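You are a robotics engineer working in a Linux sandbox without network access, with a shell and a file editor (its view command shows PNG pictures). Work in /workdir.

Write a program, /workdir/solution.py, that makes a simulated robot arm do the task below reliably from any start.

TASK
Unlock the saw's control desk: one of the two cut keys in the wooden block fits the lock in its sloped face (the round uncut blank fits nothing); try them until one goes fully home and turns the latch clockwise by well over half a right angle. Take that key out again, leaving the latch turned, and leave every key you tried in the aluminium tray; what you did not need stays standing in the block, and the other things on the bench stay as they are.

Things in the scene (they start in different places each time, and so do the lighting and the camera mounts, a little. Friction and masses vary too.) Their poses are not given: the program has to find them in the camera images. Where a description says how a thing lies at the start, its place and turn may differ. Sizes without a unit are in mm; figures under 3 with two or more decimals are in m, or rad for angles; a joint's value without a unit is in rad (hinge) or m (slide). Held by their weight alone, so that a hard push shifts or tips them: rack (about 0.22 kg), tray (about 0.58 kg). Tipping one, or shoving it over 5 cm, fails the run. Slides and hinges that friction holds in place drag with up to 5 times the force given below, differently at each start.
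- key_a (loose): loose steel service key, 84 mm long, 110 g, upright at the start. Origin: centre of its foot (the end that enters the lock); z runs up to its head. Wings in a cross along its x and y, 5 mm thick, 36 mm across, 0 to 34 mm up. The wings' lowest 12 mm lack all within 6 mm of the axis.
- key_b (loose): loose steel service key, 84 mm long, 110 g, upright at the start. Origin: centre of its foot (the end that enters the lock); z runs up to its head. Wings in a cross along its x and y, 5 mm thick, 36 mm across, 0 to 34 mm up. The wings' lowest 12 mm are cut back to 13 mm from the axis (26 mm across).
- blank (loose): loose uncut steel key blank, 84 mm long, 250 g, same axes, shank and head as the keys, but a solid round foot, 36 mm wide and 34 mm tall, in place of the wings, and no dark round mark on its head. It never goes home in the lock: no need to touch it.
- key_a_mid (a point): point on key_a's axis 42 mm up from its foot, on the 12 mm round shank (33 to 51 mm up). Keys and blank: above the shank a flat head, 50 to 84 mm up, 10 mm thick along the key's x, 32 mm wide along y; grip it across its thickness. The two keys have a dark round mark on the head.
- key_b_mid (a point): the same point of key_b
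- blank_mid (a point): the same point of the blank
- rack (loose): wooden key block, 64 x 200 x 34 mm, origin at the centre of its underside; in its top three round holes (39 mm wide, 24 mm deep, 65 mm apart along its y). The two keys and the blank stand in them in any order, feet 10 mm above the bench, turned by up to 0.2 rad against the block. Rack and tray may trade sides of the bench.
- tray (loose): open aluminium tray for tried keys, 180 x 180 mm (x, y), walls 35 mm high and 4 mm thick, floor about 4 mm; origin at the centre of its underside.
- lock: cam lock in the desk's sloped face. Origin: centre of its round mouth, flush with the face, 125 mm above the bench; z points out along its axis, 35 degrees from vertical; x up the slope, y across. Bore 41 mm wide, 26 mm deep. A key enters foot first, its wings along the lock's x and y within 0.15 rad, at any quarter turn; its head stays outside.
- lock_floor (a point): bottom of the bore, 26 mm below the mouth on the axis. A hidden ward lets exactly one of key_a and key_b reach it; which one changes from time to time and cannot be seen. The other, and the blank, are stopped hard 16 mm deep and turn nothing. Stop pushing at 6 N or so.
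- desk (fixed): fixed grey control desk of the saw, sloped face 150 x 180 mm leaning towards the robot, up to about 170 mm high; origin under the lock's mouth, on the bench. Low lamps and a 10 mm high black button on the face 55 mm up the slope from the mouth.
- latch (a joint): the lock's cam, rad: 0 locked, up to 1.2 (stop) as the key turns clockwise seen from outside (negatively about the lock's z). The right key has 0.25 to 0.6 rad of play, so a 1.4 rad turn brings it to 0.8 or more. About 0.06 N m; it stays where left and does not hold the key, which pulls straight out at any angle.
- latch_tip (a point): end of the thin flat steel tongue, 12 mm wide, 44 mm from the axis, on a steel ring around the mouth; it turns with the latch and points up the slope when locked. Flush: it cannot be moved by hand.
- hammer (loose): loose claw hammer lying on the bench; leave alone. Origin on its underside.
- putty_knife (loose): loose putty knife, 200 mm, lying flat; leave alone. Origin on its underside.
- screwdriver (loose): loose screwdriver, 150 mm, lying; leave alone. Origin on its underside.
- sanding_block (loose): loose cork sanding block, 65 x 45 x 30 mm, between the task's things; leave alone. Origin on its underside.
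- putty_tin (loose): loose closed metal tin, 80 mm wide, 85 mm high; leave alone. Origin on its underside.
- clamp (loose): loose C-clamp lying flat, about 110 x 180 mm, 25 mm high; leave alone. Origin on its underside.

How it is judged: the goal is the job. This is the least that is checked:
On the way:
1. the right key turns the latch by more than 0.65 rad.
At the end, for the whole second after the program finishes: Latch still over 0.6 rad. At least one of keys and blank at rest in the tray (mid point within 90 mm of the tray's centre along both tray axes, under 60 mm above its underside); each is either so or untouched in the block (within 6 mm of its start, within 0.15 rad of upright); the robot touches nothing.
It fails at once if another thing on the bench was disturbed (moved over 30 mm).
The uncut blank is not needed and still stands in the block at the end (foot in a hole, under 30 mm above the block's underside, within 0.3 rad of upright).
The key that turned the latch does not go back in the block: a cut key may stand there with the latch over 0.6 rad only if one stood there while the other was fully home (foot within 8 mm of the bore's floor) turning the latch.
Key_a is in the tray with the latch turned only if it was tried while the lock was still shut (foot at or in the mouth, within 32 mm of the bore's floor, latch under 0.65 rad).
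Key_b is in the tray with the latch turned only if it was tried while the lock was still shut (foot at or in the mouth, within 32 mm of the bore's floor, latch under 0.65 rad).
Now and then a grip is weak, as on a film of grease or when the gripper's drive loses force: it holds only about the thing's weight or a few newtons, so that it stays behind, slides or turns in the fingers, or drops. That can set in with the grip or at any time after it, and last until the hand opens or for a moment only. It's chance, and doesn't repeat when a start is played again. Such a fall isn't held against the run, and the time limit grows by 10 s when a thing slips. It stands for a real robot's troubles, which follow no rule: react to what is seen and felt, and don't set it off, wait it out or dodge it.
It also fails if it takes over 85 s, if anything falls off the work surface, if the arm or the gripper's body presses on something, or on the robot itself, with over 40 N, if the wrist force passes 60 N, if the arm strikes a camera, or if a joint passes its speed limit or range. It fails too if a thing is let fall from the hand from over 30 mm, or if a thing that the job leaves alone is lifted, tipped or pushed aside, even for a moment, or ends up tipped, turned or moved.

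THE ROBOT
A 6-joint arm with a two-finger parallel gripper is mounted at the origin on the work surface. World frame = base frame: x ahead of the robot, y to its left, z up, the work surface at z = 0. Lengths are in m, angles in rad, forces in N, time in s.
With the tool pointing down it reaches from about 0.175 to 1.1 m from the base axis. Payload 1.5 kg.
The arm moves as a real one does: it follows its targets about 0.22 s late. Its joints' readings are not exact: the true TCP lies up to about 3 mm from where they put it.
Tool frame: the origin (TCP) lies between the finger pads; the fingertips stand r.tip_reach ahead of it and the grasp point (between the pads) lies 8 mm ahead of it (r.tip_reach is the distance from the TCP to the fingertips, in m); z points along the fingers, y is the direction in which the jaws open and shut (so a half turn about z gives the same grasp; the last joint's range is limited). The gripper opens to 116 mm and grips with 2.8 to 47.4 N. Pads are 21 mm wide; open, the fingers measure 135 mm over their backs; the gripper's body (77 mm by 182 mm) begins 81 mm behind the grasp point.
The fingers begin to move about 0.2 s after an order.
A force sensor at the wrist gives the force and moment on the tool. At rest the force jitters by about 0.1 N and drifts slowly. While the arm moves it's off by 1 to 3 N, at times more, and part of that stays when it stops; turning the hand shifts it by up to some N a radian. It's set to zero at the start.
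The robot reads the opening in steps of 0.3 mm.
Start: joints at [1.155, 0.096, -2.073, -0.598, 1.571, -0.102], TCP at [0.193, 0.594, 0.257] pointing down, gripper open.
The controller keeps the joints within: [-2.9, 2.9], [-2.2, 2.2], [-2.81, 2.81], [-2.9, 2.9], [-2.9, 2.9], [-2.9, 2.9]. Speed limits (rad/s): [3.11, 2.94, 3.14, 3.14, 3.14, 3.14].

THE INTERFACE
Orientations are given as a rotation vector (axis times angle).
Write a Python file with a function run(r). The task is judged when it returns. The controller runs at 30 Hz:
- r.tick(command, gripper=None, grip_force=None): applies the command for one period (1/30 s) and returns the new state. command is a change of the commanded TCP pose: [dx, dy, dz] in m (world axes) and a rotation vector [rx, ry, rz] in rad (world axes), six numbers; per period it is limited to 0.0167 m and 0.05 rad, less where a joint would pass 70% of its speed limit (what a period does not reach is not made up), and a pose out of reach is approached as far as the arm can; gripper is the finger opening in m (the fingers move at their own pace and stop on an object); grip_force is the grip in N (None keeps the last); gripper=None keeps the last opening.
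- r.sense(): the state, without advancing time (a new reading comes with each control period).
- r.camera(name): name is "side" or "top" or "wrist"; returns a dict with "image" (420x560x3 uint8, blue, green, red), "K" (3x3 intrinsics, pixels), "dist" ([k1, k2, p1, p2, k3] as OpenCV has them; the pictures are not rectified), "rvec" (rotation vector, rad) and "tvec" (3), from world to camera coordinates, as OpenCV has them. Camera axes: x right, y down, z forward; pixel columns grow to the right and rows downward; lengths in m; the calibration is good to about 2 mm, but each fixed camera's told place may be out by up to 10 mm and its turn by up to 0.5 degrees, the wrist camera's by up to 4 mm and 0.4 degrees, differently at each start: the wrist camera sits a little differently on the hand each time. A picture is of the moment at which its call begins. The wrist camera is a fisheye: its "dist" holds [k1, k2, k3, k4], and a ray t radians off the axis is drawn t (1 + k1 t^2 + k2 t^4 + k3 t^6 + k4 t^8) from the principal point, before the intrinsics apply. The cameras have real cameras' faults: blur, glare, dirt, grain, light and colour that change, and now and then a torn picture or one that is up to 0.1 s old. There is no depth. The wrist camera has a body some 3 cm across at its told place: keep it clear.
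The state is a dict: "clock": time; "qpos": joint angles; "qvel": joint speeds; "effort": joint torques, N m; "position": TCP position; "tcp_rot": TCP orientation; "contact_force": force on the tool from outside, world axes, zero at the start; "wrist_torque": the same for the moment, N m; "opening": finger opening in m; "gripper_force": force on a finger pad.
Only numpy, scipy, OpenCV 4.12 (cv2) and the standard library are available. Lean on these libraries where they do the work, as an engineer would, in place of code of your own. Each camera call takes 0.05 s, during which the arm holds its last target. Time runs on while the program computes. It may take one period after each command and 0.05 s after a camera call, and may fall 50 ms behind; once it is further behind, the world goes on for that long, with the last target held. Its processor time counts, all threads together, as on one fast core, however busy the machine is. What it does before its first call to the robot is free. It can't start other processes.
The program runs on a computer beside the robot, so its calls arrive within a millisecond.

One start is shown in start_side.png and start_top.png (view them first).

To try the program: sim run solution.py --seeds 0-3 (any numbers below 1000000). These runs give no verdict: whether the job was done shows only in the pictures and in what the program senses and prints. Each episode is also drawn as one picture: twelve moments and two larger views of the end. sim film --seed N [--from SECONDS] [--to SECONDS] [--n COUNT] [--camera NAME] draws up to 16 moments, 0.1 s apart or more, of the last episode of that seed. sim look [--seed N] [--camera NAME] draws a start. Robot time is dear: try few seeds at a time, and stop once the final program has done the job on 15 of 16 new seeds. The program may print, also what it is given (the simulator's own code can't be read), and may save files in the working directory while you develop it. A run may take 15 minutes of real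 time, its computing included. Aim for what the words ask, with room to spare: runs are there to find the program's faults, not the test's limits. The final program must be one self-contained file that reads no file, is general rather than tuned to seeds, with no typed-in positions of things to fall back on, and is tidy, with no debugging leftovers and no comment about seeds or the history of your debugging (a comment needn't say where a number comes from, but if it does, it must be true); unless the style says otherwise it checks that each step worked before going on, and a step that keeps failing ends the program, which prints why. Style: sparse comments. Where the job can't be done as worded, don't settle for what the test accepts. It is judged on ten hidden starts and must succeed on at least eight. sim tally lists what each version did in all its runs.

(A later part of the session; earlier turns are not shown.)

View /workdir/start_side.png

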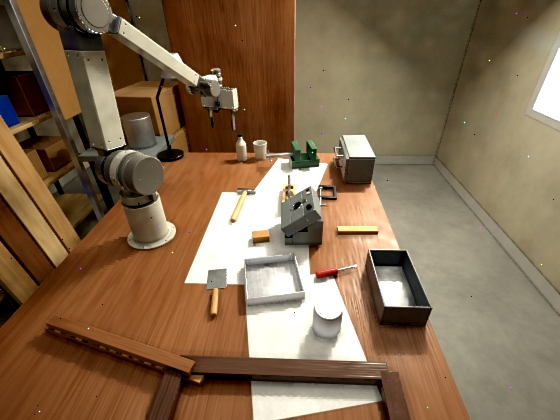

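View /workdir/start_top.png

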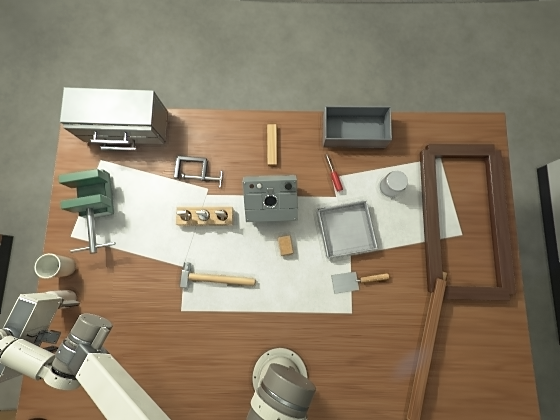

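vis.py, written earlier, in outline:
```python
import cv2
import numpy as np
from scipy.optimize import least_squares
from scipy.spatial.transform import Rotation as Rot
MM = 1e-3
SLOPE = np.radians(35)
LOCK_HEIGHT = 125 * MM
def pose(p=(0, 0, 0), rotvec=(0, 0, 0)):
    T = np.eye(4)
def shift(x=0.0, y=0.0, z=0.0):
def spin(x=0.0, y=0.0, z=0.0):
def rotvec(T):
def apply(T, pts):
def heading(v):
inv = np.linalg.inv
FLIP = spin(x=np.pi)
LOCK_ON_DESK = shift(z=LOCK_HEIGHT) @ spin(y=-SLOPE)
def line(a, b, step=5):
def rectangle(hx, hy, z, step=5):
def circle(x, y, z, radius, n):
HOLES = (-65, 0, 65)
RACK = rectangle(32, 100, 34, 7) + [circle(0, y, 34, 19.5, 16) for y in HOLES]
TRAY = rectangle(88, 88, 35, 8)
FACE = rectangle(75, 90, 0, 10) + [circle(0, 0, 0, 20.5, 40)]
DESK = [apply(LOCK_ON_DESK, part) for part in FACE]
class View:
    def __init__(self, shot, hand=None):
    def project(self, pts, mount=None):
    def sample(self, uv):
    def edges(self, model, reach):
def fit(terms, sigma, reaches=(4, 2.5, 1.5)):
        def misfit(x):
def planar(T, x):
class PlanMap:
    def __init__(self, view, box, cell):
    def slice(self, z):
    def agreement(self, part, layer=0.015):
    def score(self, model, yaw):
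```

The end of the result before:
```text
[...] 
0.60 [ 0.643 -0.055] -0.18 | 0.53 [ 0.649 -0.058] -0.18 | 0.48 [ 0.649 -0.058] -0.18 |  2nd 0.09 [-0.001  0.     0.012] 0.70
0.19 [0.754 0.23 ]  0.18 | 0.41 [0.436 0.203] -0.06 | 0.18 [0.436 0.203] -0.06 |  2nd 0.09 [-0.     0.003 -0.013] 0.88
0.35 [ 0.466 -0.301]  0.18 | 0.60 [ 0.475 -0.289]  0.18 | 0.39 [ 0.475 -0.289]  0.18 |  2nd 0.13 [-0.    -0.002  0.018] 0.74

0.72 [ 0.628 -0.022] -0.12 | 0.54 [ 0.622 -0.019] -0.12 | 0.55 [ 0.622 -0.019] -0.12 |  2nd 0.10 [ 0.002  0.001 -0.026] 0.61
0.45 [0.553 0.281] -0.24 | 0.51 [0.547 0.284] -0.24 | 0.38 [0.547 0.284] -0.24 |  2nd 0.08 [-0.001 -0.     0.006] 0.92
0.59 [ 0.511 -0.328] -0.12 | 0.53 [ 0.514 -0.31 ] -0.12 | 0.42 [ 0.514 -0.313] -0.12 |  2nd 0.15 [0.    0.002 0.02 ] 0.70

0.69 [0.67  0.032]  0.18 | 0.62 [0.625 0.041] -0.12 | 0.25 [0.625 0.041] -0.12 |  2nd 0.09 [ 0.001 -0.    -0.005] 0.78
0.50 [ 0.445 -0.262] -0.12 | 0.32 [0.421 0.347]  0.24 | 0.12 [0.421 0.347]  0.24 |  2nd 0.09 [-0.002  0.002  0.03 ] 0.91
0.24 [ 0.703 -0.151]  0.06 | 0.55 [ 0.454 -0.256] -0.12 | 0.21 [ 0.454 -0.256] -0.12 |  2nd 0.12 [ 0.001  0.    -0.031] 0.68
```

```bash
cd /workdir; cat > arm.py <<'E'


class Failure(Exception):
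    pass


class Arm:
    SPEED, TURN_RATE = 0.42, 1.35

    def __init__(self, r):
        self.r = r
        self.state = r.sense()
        self.target = self.hand
        self.forces = [self.state["contact_force"]]
        self.torques = [self.state["wrist_torque"]]
        self.mount = np.eye(4)

    @property
    def hand(self):
        return pose(self.state["position"], self.state["tcp_rot"])

    def force(self, n=4):
        return np.mean(self.forces[-n:], 0)

    def torque(self, n=4):
        return np.mean(self.torques[-n:], 0)

    def step(self, T=None, **gripper):
        T = self.target if T is None else T
        move, turn = T[:3, 3] - self.target[:3, 3], rotvec(T @ inv(self.target))
        part = 1 / max(1, np.linalg.norm(move) / 0.016, np.linalg.norm(turn) / 0.049)
        self.state = self.r.tick(np.r_[move, turn] * part, **gripper)
        self.target = blend(self.target, T, part)
        self.forces.append(self.state["contact_force"])
        self.torques.append(self.state["wrist_torque"])

    def wait(self, seconds):
        for _ in range(round(seconds * RATE)):
            self.step()

    def move(self, *poses, speed=SPEED):
        """Run through the poses; each leg begins while the one before it is slowing down."""
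        legs, begin, last = [], 0, self.target
        for T in poses:
            move, turn = T[:3, 3] - last[:3, 3], rotvec(T @ inv(last))
            cruise = max(np.linalg.norm(move) / speed, np.linalg.norm(turn) / self.TURN_RATE)
            n, ramp = max(2, int(np.ceil(cruise * RATE))), 8
            share = np.cumsum(np.convolve(np.ones(n) / n, np.ones(ramp) / ramp))
            legs.append((begin, share, move, turn))
            begin, last = begin + n, T
        start = self.target
        for i in range(begin + ramp - 1):
            T = start.copy()
            for first, share, move, turn in legs:
                if i >= first:
                    k = share[min(i - first, len(share) - 1)]
                    T[:3, :3] = spin(*turn * k)[:3, :3] @ T[:3, :3]
                    T[:3, 3] += move * k
            self.step(T)

    def settle(self):
        for i in range(25):
            before = self.hand
            self.step()
            if i >= 6 and np.linalg.norm(self.hand[:3, 3] - before[:3, 3]) < 0.25 * MM:
                break

    def hold_at(self, T, tolerance=0.4 * MM):
        """Trim the target until the measured pose is T."""
        self.settle()
        for _ in range(20):
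            error = T[:3, 3] - self.hand[:3, 3]
            if np.linalg.norm(error) < tolerance:
                break
            self.step(shift(*error * 0.12) @ self.target)

    def grip(self, opening, force=None):
        self.step(gripper=opening, grip_force=force)

    def await_fingers(self):
        history = []
        while len(history) < 10 or (np.ptp(history[-4:]) > 0.4 * MM and len(history) < 60):
            self.step()
            history.append(self.state["opening"])
        return history[-1]

    def look(self):
        view = View(self.r.camera("wrist"), self.hand)
        view.mount = self.mount
        return view


def blend(A, B, k):
    T = spin(*rotvec(B @ inv(A)) * k) @ A
    T[:3, 3] = A[:3, 3] + k * (B[:3, 3] - A[:3, 3])
    return T
E
cat > job0.py <<'E'

RATE=30
def run(r):
    np.set_printoptions(precision=4,suppress=True,linewidth=200)
    a=Arm(r)
    say=lambda *k: print('%.1f'%a.state['clock'],*k)
    top=View(r.camera('top'))
    a.move(shift(.39,0,.30)@FLIP); a.grip(.05); a.settle()
    v0=a.look(); box=(.25,.85,-.55,.55)
    A,B=PlanMap(v0,box,.003),PlanMap(top,box,.003)
    found=[]
    for m in (DESK,RACK,TRAY):
        s,T=search(A,B,m,np.arange(-.48,.5,.06),found)
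        x,q=fit([(v0,m,lambda x:planar(T,x),None)],[.01,.01,.1],(2.5,1.5)); found.append(planar(T,x))
    desk,rack,tray=found
    Q=spin(z=np.pi/2)@FLIP
    a.move(rack@shift(-.082,0,.135)@FLIP); a.settle(); v1=a.look()
    a.move(rack@shift(0,-.082,.135)@Q); a.settle(); v2=a.look()
    mt=lambda x:pose(x[6:9],x[9:12])
    x,q=fit([(v,RACK,lambda x:planar(rack,x),mt) for v in (v0,v1,v2)]+[(v0,DESK,lambda x:planar(desk,x[3:]),mt)],[.01,.01,.1]*2+[.002]*3+[.004]*3,(5,2.5,1.5,1.5))
    rack,desk=planar(rack,x),planar(desk,x[3:]);a.mount=mt(x);say(x,q)
    r.note('cal',x,rack,desk,tray)
    br=[]
    for y in HOLES:
        pts=np.array([[i*10,y+j*10,40] for i in(-1,1) for j in (-1,1)])*MM
        br.append(np.median([v.sample(v.project(apply(rack,pts[None])))[0].mean(1) for v in (v1,v2)]))
    say(br)
    for k in np.argsort(br)[:2]:
        G=rack@shift(0,HOLES[k]*MM,.083)@Q
        a.move(shift(z=.045)@G);a.settle();a.look()
        a.move(G,speed=.15);a.hold_at(G);f0=a.force();a.look()
        a.grip(0,35);say('grip',a.await_fingers(),a.force()-f0);a.look()
        a.move(shift(z=.06)@G,speed=.15);a.settle();a.look()
        L=desk@LOCK_ON_DESK
        up=shift(z=.19)@G
        a.move(up,L@shift(z=.073+.03)@Q);a.settle();v=a.look()
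        x,q=fit([(v,FACE,lambda x:shift(z=x[3])@planar(desk,x)@LOCK_ON_DESK,None)],[.005,.005,.03,.002]);say('lock',x,q)
        L=shift(z=x[3])@planar(desk,x)@LOCK_ON_DESK
        P=L@shift(z=.073+.006)@Q
        a.move(P,speed=.1);a.hold_at(P);a.look()
        f0=a.force();r.note('push',L)
        for i in range(110):
            a.step(a.target@shift(z=.0005))
            d=inv(L)@a.hand;f=(a.force(2)-f0)@L[:3,:3]
            if f[2]>5:break
        a.wait(.4);depth=.073-(inv(L)@a.hand)[2,3];say('depth',depth,(a.force()-f0)@L[:3,:3]);a.look()
        a.step(a.target@shift(z=-.0015));a.wait(.3)
        if depth>.021:
            r.note('turn',L);t0=a.torque()
            for i in range(110):
                a.step(a.target@spin(z=.03 if i<40 else .01))
                if abs((a.torque(2)-t0)@L[:3,2])>.5:break
            say('turned',i);a.step(a.target@spin(z=-.04));a.wait(.3);a.look()
        r.note('pull',L)
        a.move(a.target@shift(z=-.06),speed=.08);a.settle();a.look()
        D=tray@shift(-.02 if k==np.argsort(br)[0] else .03,0,.082)@Q
        a.move(shift(z=.19)@D,shift(z=.01)@D);a.settle();a.look();f0=a.force()
        r.note('place',D)
        for i in range(60):
            a.step(a.target@shift(z=.0006))
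            if (a.force(2)-f0)[2]>4:break
        say('placed',a.hand[2,3]);a.grip(.05);a.await_fingers()
        a.move(shift(z=.05)@D);a.settle();a.look();a.move(shift(z=.15)@D)
        if depth>.021:break
    a.move(shift(z=.19)@D,L@shift(0,-.06,.05)@Q);a.settle();a.look()
E
cat > logger.py <<'E'

import pickle as _pk, time as _t, traceback as _tb
_run=run
class _R:
    def __init__(s,r): s.r=r;s.tip_reach=r.tip_reach;s.log=[];s.shots=[];s.notes=[]
    def sense(s): return s.r.sense()
    def tick(s,c,gripper=None,grip_force=None):
        st=s.r.tick(c,gripper,grip_force);s.log.append((st,np.array(c),gripper));return st
    def camera(s,n):
        st=s.r.sense();c=s.r.camera(n);s.shots.append((n,st,c));return c
    def note(s,*a): s.notes.append((s.r.sense()['clock'],len(s.log),len(s.shots),a))
def run(r):
    w=_R(r);name='d/r_%d.pk'%(_t.time()*1e4%1e10);print('LOG',name)
    try:_run(w)
    except Exception: print(_tb.format_exc())
    finally:_pk.dump((w.log,w.shots,w.notes),open(name,'wb'))
E
cat > go.sh <<'E'
#!/bin/bash
# go.sh prog seeds : run and file the logs by seed
sim run $1 --seeds $2 > out.txt 2>&1
awk '/^seed [0-9]+:/{s=$2+0} /LOG d\//{print "mv " $2 " d/seed" s ".pk"}' out.txt | sh
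grep -v -e LOG -e printed: out.txt
E
chmod +x go.sh; cat vis.py arm.py job0.py logger.py > dev.py; ./go.sh dev.py 0-2
```

```text
seed 0: ran (50.23 s, 0.39 s of it while the program computed)
  peaks (forces smoothed over 0.04 s; joint_speed as a share of its limit): {'wrist_N': 37.66, 'joint_speed': 0.6}
    6.6 [ 0.0053 -0.0011 -0.0003  0.0027  0.0014 -0.0048  0.0015  0.0014  0.0001 -0.0036  0.0021 -0.0028] 0.8075313807531381
    6.6 [np.float32(106.99179), np.float32(208.25626), np.float32(113.81067)]
    9.4 grip 0.009701999999999999 [0.2788 0.4757 0.022 ]
    12.5 lock [ 0.001  -0.0017  0.015  -0.0022] 0.8018867924528302
    15.9 depth 0.017253111628264414 [-5.3436 -2.6056 29.8802]
    21.1 placed 0.07560439221377646
    28.0 grip 0.009701999999999999 [0.0489 0.0288 0.0831]
    31.3 lock [ 0.0011 -0.0017  0.0157 -0.0023] 0.8018867924528302
    35.6 depth 0.026074861289910503 [-6.4394 -1.5368 36.0645]
    39.1 turned 92
    44.7 placed 0.07560052218660113
seed 1: ran (50.81 s, 0.38 s of it while the program computed)
  peaks (forces smoothed over 0.04 s; joint_speed as a share of its limit): {'wrist_N': 46.26, 'joint_speed': 0.55}
    6.1 [ 0.0029 -0.0023 -0.0008  0.0029 -0.0015 -0.0289 -0.0015  0.001   0.0005 -0.0029 -0.0017  0.001 ] 0.8263598326359832
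    6.1 [np.float32(61.056152), np.float32(103.02629), np.float32(69.21184)]
    9.1 grip 0.009701999999999999 [ 0.0536 -0.2634 -0.2327]
    12.4 lock [ 0.0013 -0.0017  0.0072 -0.0014] 0.7735849056603774
    16.1 depth 0.017505686391194583 [-6.5026  1.9166 30.1657]
    21.3 placed 0.07566672859657038
    28.0 grip 0.009701999999999999 [ 0.126   0.1612 -0.1797]
    31.1 lock [ 0.0014 -0.0017  0.0069 -0.0014] 0.7830188679245284
    35.4 depth 0.026454407728102133 [-8.316   2.5555 38.84  ]
    39.4 turned 109
    45.1 placed 0.0758021497416601
seed 2: ran (45.17 s, 0.38 s of it while the program computed)
  peaks (forces smoothed over 0.04 s; joint_speed as a share of its limit): {'wrist_N': 32.35, 'joint_speed': 0.63}
    6.6 [ 0.001  -0.0014  0.0028  0.0008 -0.0017 -0.0102 -0.0012 -0.0007  0.0015 -0.0009 -0.0004 -0.0014] 0.6882845188284519
    6.6 [np.float32(89.699265), np.float32(131.41722), np.float32(103.19087)]
    9.3 grip 0.009701999999999999 [-0.0605 -0.1576 -0.6664]
    12.3 lock [ 0.006   0.0004 -0.0164 -0.    ] 0.839622641509434
    15.8 depth 0.013588381618027376 [-7.5072 -0.5903 31.7968]
    21.1 placed 0.07557156245262446
    28.4 grip 0.009701999999999999 [0.0365 0.0889 0.8923]
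    31.6 lock [ 0.0061  0.0002 -0.0154 -0.0002] 0.8018867924528302
    34.3 depth 0.0011869711705391889 [-7.2143 -0.6064 31.3451]
    39.6 placed 0.07563907388826466
seed 0 drawn, picture: /workdir/pics/film_16_0.png
seed 1 drawn, picture: /workdir/pics/film_16_1.png
seed 2 drawn, picture: /workdir/pics/film_16_2.png
3 run
```

View /workdir/pics/film_16_0.png

```bash
cd /workdir; cat > show.py <<'E'
import sys,pickle,cv2,numpy as np
log,shots,notes=pickle.load(open(f'd/seed{sys.argv[1]}.pk','rb'))
sh=[(i,s,c) for i,(n,s,c) in enumerate(shots) if n=='wrist']
if len(sys.argv)>2: sh=[x for x in sh if int(sys.argv[2])<=x[0]<=int(sys.argv[3])]
ims=[]
for i,s,c in sh[:24]:
    im=cv2.resize(c['image'][160:280,220:340],None,fx=2.6,fy=2.6,interpolation=cv2.INTER_CUBIC)
    cv2.putText(im,'%d t%.1f'%(i,s['clock']),(3,15),0,.55,(0,0,255),2);ims.append(im)
while len(ims)%6: ims.append(ims[0]*0)
cv2.imwrite('m0.png',np.vstack([np.hstack(ims[i:i+6]) for i in range(0,len(ims),6)]))
E
python3 show.py 0
cat > t3.py <<'E'
from vis import *
import pickle,sys
np.set_printoptions(precision=2,suppress=True,linewidth=200)
log,shots,notes=pickle.load(open(f'd/seed{sys.argv[1]}.pk','rb'))
for (t,i,_,a),nx in zip(notes,notes[1:]):
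    if a[0] in sys.argv[2:]:
        L=a[1];print(a[0]);f0=log[i][0]['contact_force'];t0=log[i][0]['wrist_torque']
        for s,c,g in log[i:min(nx[1],i+125):3]:
            d=inv(L)@pose(s['position'],s['tcp_rot'])
            print('%.2f'%s['clock'],d[:3,3]*1e3-[0,0,73],'%.3f'%heading(d[:,0]),(s['contact_force']-f0)@L[:3,:3],(s['wrist_torque']-t0)@L[:3,:3],'%.4f %.1f'%(s['opening'],s['gripper_force']))
E
python3 t3.py 0 push turn
```

View /workdir/m0.png

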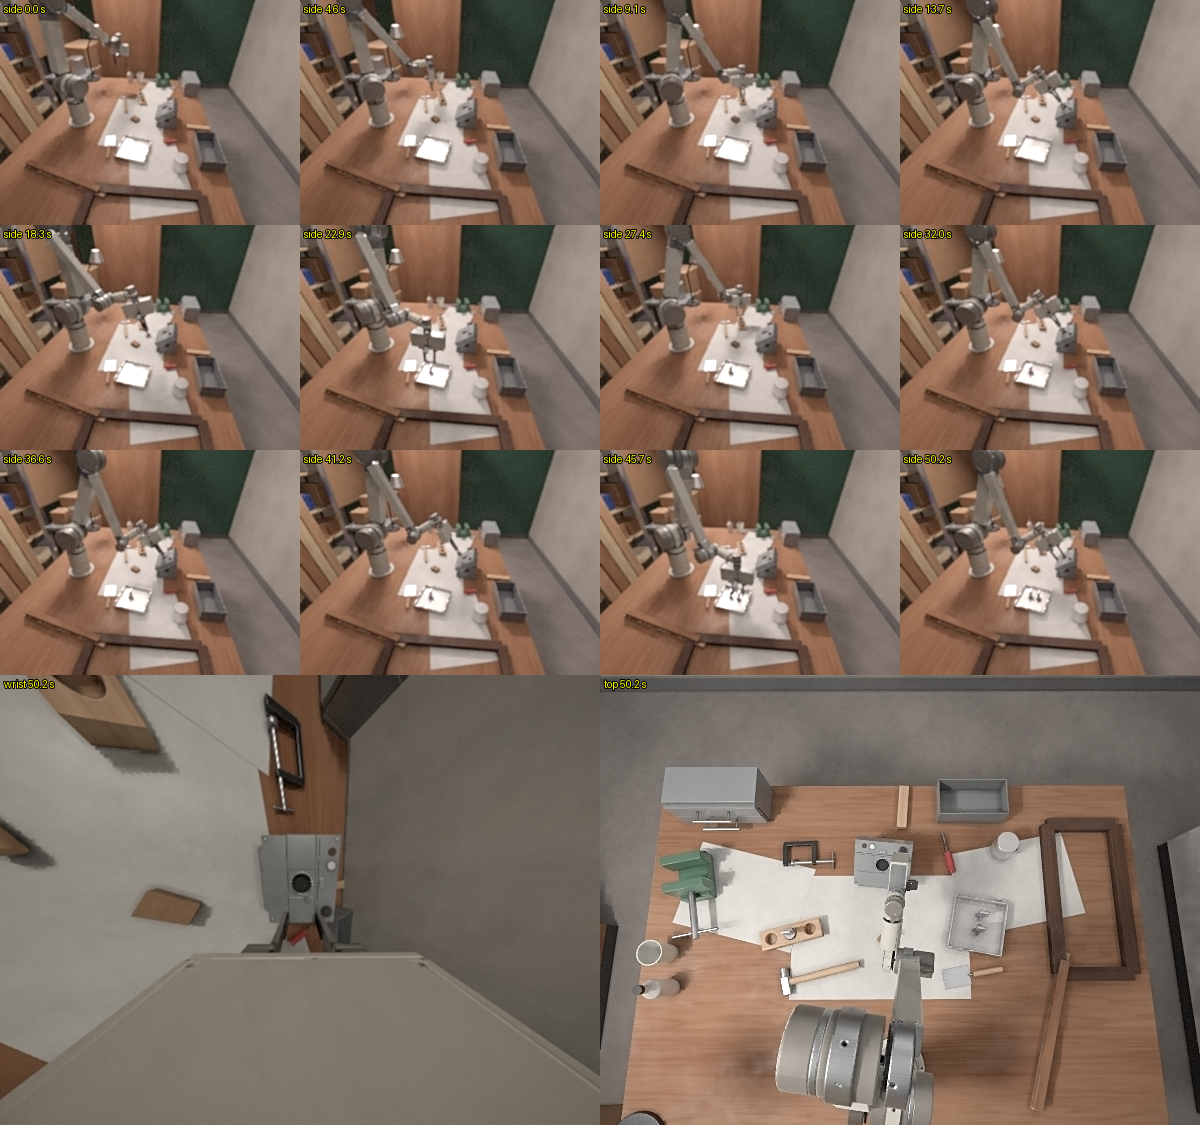

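```text
push
13.82 [0.16 0.01 5.6 ] 1.571 [0. 0. 0.] [0. 0. 0.] 0.0097 35.0
13.93 [-0.01 -0.09  5.34] 1.571 [ 0.28 -0.17  0.17] [ 0.   -0.01  0.01] 0.0097 35.0
14.03 [-0.25 -0.13  4.62] 1.571 [-0.19 -0.05  0.19] [0.   0.01 0.01] 0.0097 35.0
14.12 [ 0.02 -0.13  3.41] 1.571 [0.11 0.31 0.07] [ 0.   -0.01  0.01] 0.0097 35.0
14.22 [ 0.05 -0.14  1.96] 1.571 [ 0.18  0.44 -0.22] [-0.   -0.01  0.01] 0.0097 35.0
14.32 [-0.06 -0.15  0.47] 1.571 [ 0.11  0.32 -0.18] [ 0.01 -0.    0.  ] 0.0097 35.0
14.43 [-0.13 -0.16 -1.01] 1.571 [-0.07  0.03 -0.22] [ 0.   -0.01  0.01] 0.0097 35.0
14.53 [-0.1  -0.17 -2.47] 1.571 [0.42 0.19 0.19] [-0.   -0.01  0.01] 0.0097 35.0
14.62 [-0.1  -0.16 -3.95] 1.571 [ 0.01 -0.28 -0.22] [ 0.   -0.01  0.  ] 0.0097 35.0
14.72 [-0.09 -0.16 -5.44] 1.571 [ 0.13 -0.27 -0.03] [ 0.   -0.01  0.01] 0.0097 35.0
14.82 [-0.09 -0.15 -6.93] 1.571 [-0.09  0.24  0.22] [ 0.01 -0.01  0.01] 0.0097 35.0
14.93 [-0.08 -0.15 -8.43] 1.571 [ 0.12 -0.34 -0.5 ] [-0.   -0.02 -0.  ] 0.0097 35.0
15.03 [-0.09 -0.15 -9.92] 1.571 [-0.14 -0.18 -0.14] [ 0.   -0.01  0.01] 0.0097 35.0
15.12 [ -0.09  -0.15 -11.42] 1.571 [-0.06  0.2   0.23] [-0.   -0.01  0.  ] 0.0097 35.0
15.22 [ -0.09  -0.16 -12.92] 1.571 [0.27 0.29 0.12] [ 0.   -0.01  0.  ] 0.0097 35.0
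15.32 [ -0.09  -0.16 -14.42] 1.571 [-0.31  0.09 -0.15] [ 0.   -0.    0.01] 0.0097 35.0
15.43 [ -0.07  -0.16 -15.92] 1.571 [ 0.56  0.12 -0.15] [ 0.01 -0.   -0.  ] 0.0097 35.0
15.53 [  0.61  -0.11 -16.53] 1.571 [-3.35 -0.46 16.33] [-0.18  0.87 -0.02] 0.0097 35.0
15.62 [  0.84  -0.07 -16.86] 1.570 [-5.31 -0.31 27.47] [-0.33  1.48 -0.05] 0.0097 35.1
15.72 [  1.26  -0.12 -17.08] 1.570 [ 2.5  -1.66 18.42] [-0.61 -0.69  0.03] 0.0097 35.0
15.82 [  2.5   -0.02 -17.21] 1.571 [-5.72 -2.55 30.16] [-1.01  1.14  0.04] 0.0097 35.0
15.97 [  2.47  -0.03 -17.28] 1.571 [-5.57 -2.44 30.43] [-1.01  1.09  0.02] 0.0097 35.0
16.07 [  2.48  -0.03 -17.27] 1.571 [-5.49 -2.64 30.36] [-1.01  1.1   0.02] 0.0097 35.0
16.18 [  2.48  -0.03 -17.27] 1.571 [-5.47 -2.63 30.3 ] [-1.02  1.09  0.03] 0.0097 35.0
16.27 [  2.46  -0.03 -17.27] 1.571 [-5.45 -2.63 30.28] [-1.02  1.08  0.03] 0.0097 35.0
push
32.92 [ 0.18 -0.12  5.47] 1.571 [0. 0. 0.] [0. 0. 0.] 0.0097 35.0
33.02 [ 0.24 -0.12  5.51] 1.571 [ 0.14  0.2  -0.07] [ 0.01 -0.01 -0.01] 0.0097 35.0
33.12 [-0.21 -0.11  4.96] 1.571 [ 0.07  0.6  -0.17] [ 0.   -0.   -0.01] 0.0097 35.0
33.23 [-0.81 -0.07  3.67] 1.571 [ 0.48  0.42 -0.77] [ 0.    0.01 -0.02] 0.0097 35.0
33.33 [-0.51  0.07  2.25] 1.571 [ 0.52  0.14 -0.52] [ 0.02 -0.   -0.01] 0.0097 35.0
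33.42 [-0.33  0.06  0.77] 1.571 [0.3  0.2  0.04] [ 0.01  0.   -0.01] 0.0097 35.0
33.52 [-0.27 -0.3  -0.72] 1.571 [-0.14  0.2   0.09] [-0.  0.  0.] 0.0097 35.0
33.62 [-0.26 -0.4  -2.2 ] 1.571 [ 0.16  0.78 -0.36] [ 0.01  0.01 -0.01] 0.0097 35.0
33.73 [-0.24 -0.29 -3.66] 1.571 [-0.23  0.3  -0.06] [ 0.02  0.   -0.  ] 0.0097 35.0
33.83 [-0.25 -0.25 -5.15] 1.571 [ 0.91  0.03 -0.2 ] [ 0. -0. -0.] 0.0097 35.0
33.92 [-0.23 -0.22 -6.62] 1.571 [ 0.56  0.13 -0.02] [ 0.    0.01 -0.01] 0.0097 35.0
34.02 [-0.23 -0.2  -8.11] 1.571 [ 0.16 -0.33  0.28] [-0.    0.   -0.01] 0.0097 35.0
34.12 [-0.26 -0.14 -9.62] 1.571 [ 0.17  0.12 -0.13] [ 0.01  0.01 -0.01] 0.0097 35.0
34.23 [ -0.23  -0.15 -11.11] 1.571 [ 0.07 -0.18 -0.41] [ 0.01  0.   -0.  ] 0.0097 35.0
34.33 [ -0.24  -0.17 -12.61] 1.571 [-0.13  0.14 -0.77] [ 0.01 -0.   -0.  ] 0.0097 35.0
34.42 [ -0.24  -0.19 -14.12] 1.571 [-0.1  -0.4  -0.32] [-0.02 -0.01  0.  ] 0.0097 35.0
34.52 [ -0.25  -0.13 -15.62] 1.571 [0.18 0.54 0.12] [-0.    0.01 -0.02] 0.0097 35.0
34.62 [ -0.25  -0.15 -17.12] 1.571 [-0.21  0.12  0.15] [ 0.01 -0.   -0.01] 0.0097 35.0
34.73 [ -0.24  -0.18 -18.62] 1.571 [0.44 0.27 0.03] [-0.    0.01 -0.  ] 0.0097 35.0
34.83 [ -0.24  -0.19 -20.12] 1.571 [ 0.14  0.28 -0.01] [-0.04 -0.01 -0.02] 0.0097 35.0
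34.92 [ -0.24  -0.13 -21.61] 1.571 [ 0.11  0.42 -0.35] [-0.    0.   -0.01] 0.0097 35.0
35.02 [ -0.24  -0.15 -23.11] 1.571 [-0.1   0.28 -0.86] [ 0.    0.01 -0.  ] 0.0097 35.0
35.12 [ -0.24  -0.17 -24.62] 1.571 [ 0.42 -0.28 -0.54] [ 0.01  0.   -0.02] 0.0097 35.0
35.23 [ -0.08  -0.2  -25.93] 1.571 [-2.15 -0.96 11.46] [-0.15  0.64  0.  ] 0.0097 35.0
35.33 [  0.87  -0.03 -26.  ] 1.571 [-4.09 -0.71 23.93] [-0.08  1.18  0.01] 0.0097 35.1
35.42 [  1.16  -0.01 -26.04] 1.571 [-5.61 -1.3  32.01] [-0.18  1.56 -0.  ] 0.0097 35.2
35.52 [  1.32   0.01 -26.06] 1.571 [-5.93 -1.21 35.06] [-0.2   1.66 -0.01] 0.0097 35.2
35.62 [  1.38   0.01 -26.07] 1.571 [-6.38 -1.35 36.64] [-0.24  1.82 -0.  ] 0.0097 35.2
35.77 [  1.4    0.02 -26.07] 1.571 [-6.84 -1.18 36.86] [-0.25  1.84 -0.01] 0.0097 35.2
35.88 [  1.39   0.01 -26.08] 1.571 [-6.93 -1.42 36.82] [-0.24  1.84 -0.01] 0.0097 35.2
35.98 [  1.39   0.01 -26.08] 1.571 [-6.81 -1.51 36.91] [-0.25  1.85 -0.02] 0.0097 35.2
turn
36.04 [  1.4    0.01 -26.07] 1.571 [0. 0. 0.] [0. 0. 0.] 0.0097 35.2
36.14 [  1.44   0.02 -26.06] 1.561 [ 0.51  0.46 -0.49] [ 0.09 -0.28  0.05] 0.0097 35.2
36.24 [  1.58   0.04 -26.04] 1.517 [ 4.61  0.7  -4.55] [ 0.24 -1.41  0.05] 0.0097 35.0
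36.34 [  1.82   0.05 -26.03] 1.450 [ 5.33 -0.08 -4.6 ] [ 0.17 -1.37  0.06] 0.0097 35.0
36.44 [  2.05   0.08 -26.03] 1.371 [ 5.01  0.78 -5.54] [ 0.25 -1.41  0.07] 0.0097 35.0
36.54 [  1.92   0.29 -26.06] 1.286 [ 3.04  1.44 -2.79] [ 0.48 -0.46  0.12] 0.0097 35.1
36.64 [  1.78   0.53 -26.08] 1.199 [-1.62  2.47 -0.24] [0.77 0.45 0.18] 0.0100 35.3
36.74 [  1.71   0.75 -26.1 ] 1.111 [-3.42  4.54 -0.12] [1.02 0.8  0.37] 0.0100 35.5
36.84 [  1.71   0.73 -26.1 ] 1.021 [-2.16  3.   -0.16] [0.97 0.63 0.37] 0.0100 35.4
36.94 [  1.73   0.72 -26.1 ] 0.931 [-1.03  3.66 -1.37] [0.91 0.49 0.36] 0.0100 35.3
37.04 [  1.76   0.7  -26.09] 0.841 [-0.27  1.41 -1.94] [0.79 0.34 0.36] 0.0100 35.3
37.14 [  1.78   0.68 -26.09] 0.751 [-0.41  2.06 -1.16] [0.63 0.21 0.36] 0.0100 35.2
37.24 [  1.8    0.66 -26.08] 0.661 [ 0.24  1.2  -1.65] [ 0.47 -0.    0.36] 0.0097 35.2
37.34 [  1.85   0.63 -26.07] 0.571 [ 2.91  1.78 -2.54] [ 0.33 -0.26  0.36] 0.0097 35.1
37.44 [  1.86   0.56 -26.08] 0.484 [ 2.6   0.22 -4.62] [ 0.27 -0.48  0.35] 0.0097 35.1
37.54 [  1.89   0.5  -26.08] 0.417 [ 3.3  -0.63 -4.92] [ 0.22 -0.57  0.34] 0.0097 35.1
37.64 [  1.9    0.45 -26.07] 0.367 [ 3.12  0.02 -4.41] [ 0.17 -0.62  0.35] 0.0097 35.1
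37.74 [  1.9    0.39 -26.07] 0.328 [ 3.94  0.05 -4.34] [ 0.15 -0.66  0.34] 0.0097 35.1
37.84 [  1.9    0.35 -26.07] 0.293 [ 3.91 -0.04 -4.18] [ 0.12 -0.67  0.34] 0.0097 35.1
37.94 [  1.91   0.32 -26.08] 0.261 [ 4.62 -0.38 -4.03] [ 0.1  -0.68  0.34] 0.0097 35.1
38.04 [  1.92   0.28 -26.07] 0.230 [ 3.88 -0.15 -4.39] [ 0.07 -0.71  0.34] 0.0097 35.1
38.14 [  1.93   0.25 -26.07] 0.200 [ 3.78 -0.2  -4.4 ] [ 0.02 -0.72  0.34] 0.0097 35.1
38.24 [  1.94   0.21 -26.07] 0.170 [ 4.63 -1.37 -4.33] [-0.01 -0.76  0.34] 0.0097 35.1
38.34 [  1.93   0.17 -26.08] 0.140 [ 4.86 -1.11 -4.54] [-0.03 -0.78  0.33] 0.0097 35.1
38.44 [  1.92   0.15 -26.08] 0.110 [ 5.09 -1.28 -4.81] [-0.06 -0.77  0.34] 0.0097 35.1
38.54 [  1.93   0.11 -26.07] 0.080 [ 4.58 -1.3  -4.87] [-0.09 -0.79  0.34] 0.0097 35.1
38.64 [  1.94   0.07 -26.07] 0.050 [ 4.06 -0.77 -5.09] [-0.11 -0.8   0.33] 0.0097 35.1
38.74 [  1.94   0.04 -26.07] 0.020 [ 4.44 -0.92 -5.08] [-0.15 -0.81  0.34] 0.0097 35.1
38.84 [  1.95   0.   -26.07] -0.010 [ 4.62 -1.56 -4.95] [-0.19 -0.82  0.34] 0.0097 35.1
38.94 [  1.95  -0.03 -26.07] -0.040 [ 4.86 -1.38 -5.8 ] [-0.21 -0.82  0.33] 0.0097 35.1
39.04 [  1.97  -0.08 -26.08] -0.070 [ 5.16 -1.55 -6.71] [-0.26 -1.    0.45] 0.0097 35.1
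39.14 [  1.98  -0.11 -26.08] -0.099 [ 5.65 -1.61 -8.09] [-0.27 -1.2   0.64] 0.0100 35.4
39.24 [  1.98  -0.11 -26.08] -0.115 [ 5.85 -1.72 -8.47] [-0.26 -1.24  0.71] 0.0100 35.6
39.34 [  1.99  -0.11 -26.08] -0.116 [ 6.22 -1.89 -8.63] [-0.26 -1.25  0.72] 0.0100 35.6
39.44 [  1.99  -0.11 -26.08] -0.116 [ 6.11 -1.83 -8.72] [-0.25 -1.24  0.72] 0.0100 35.6
```

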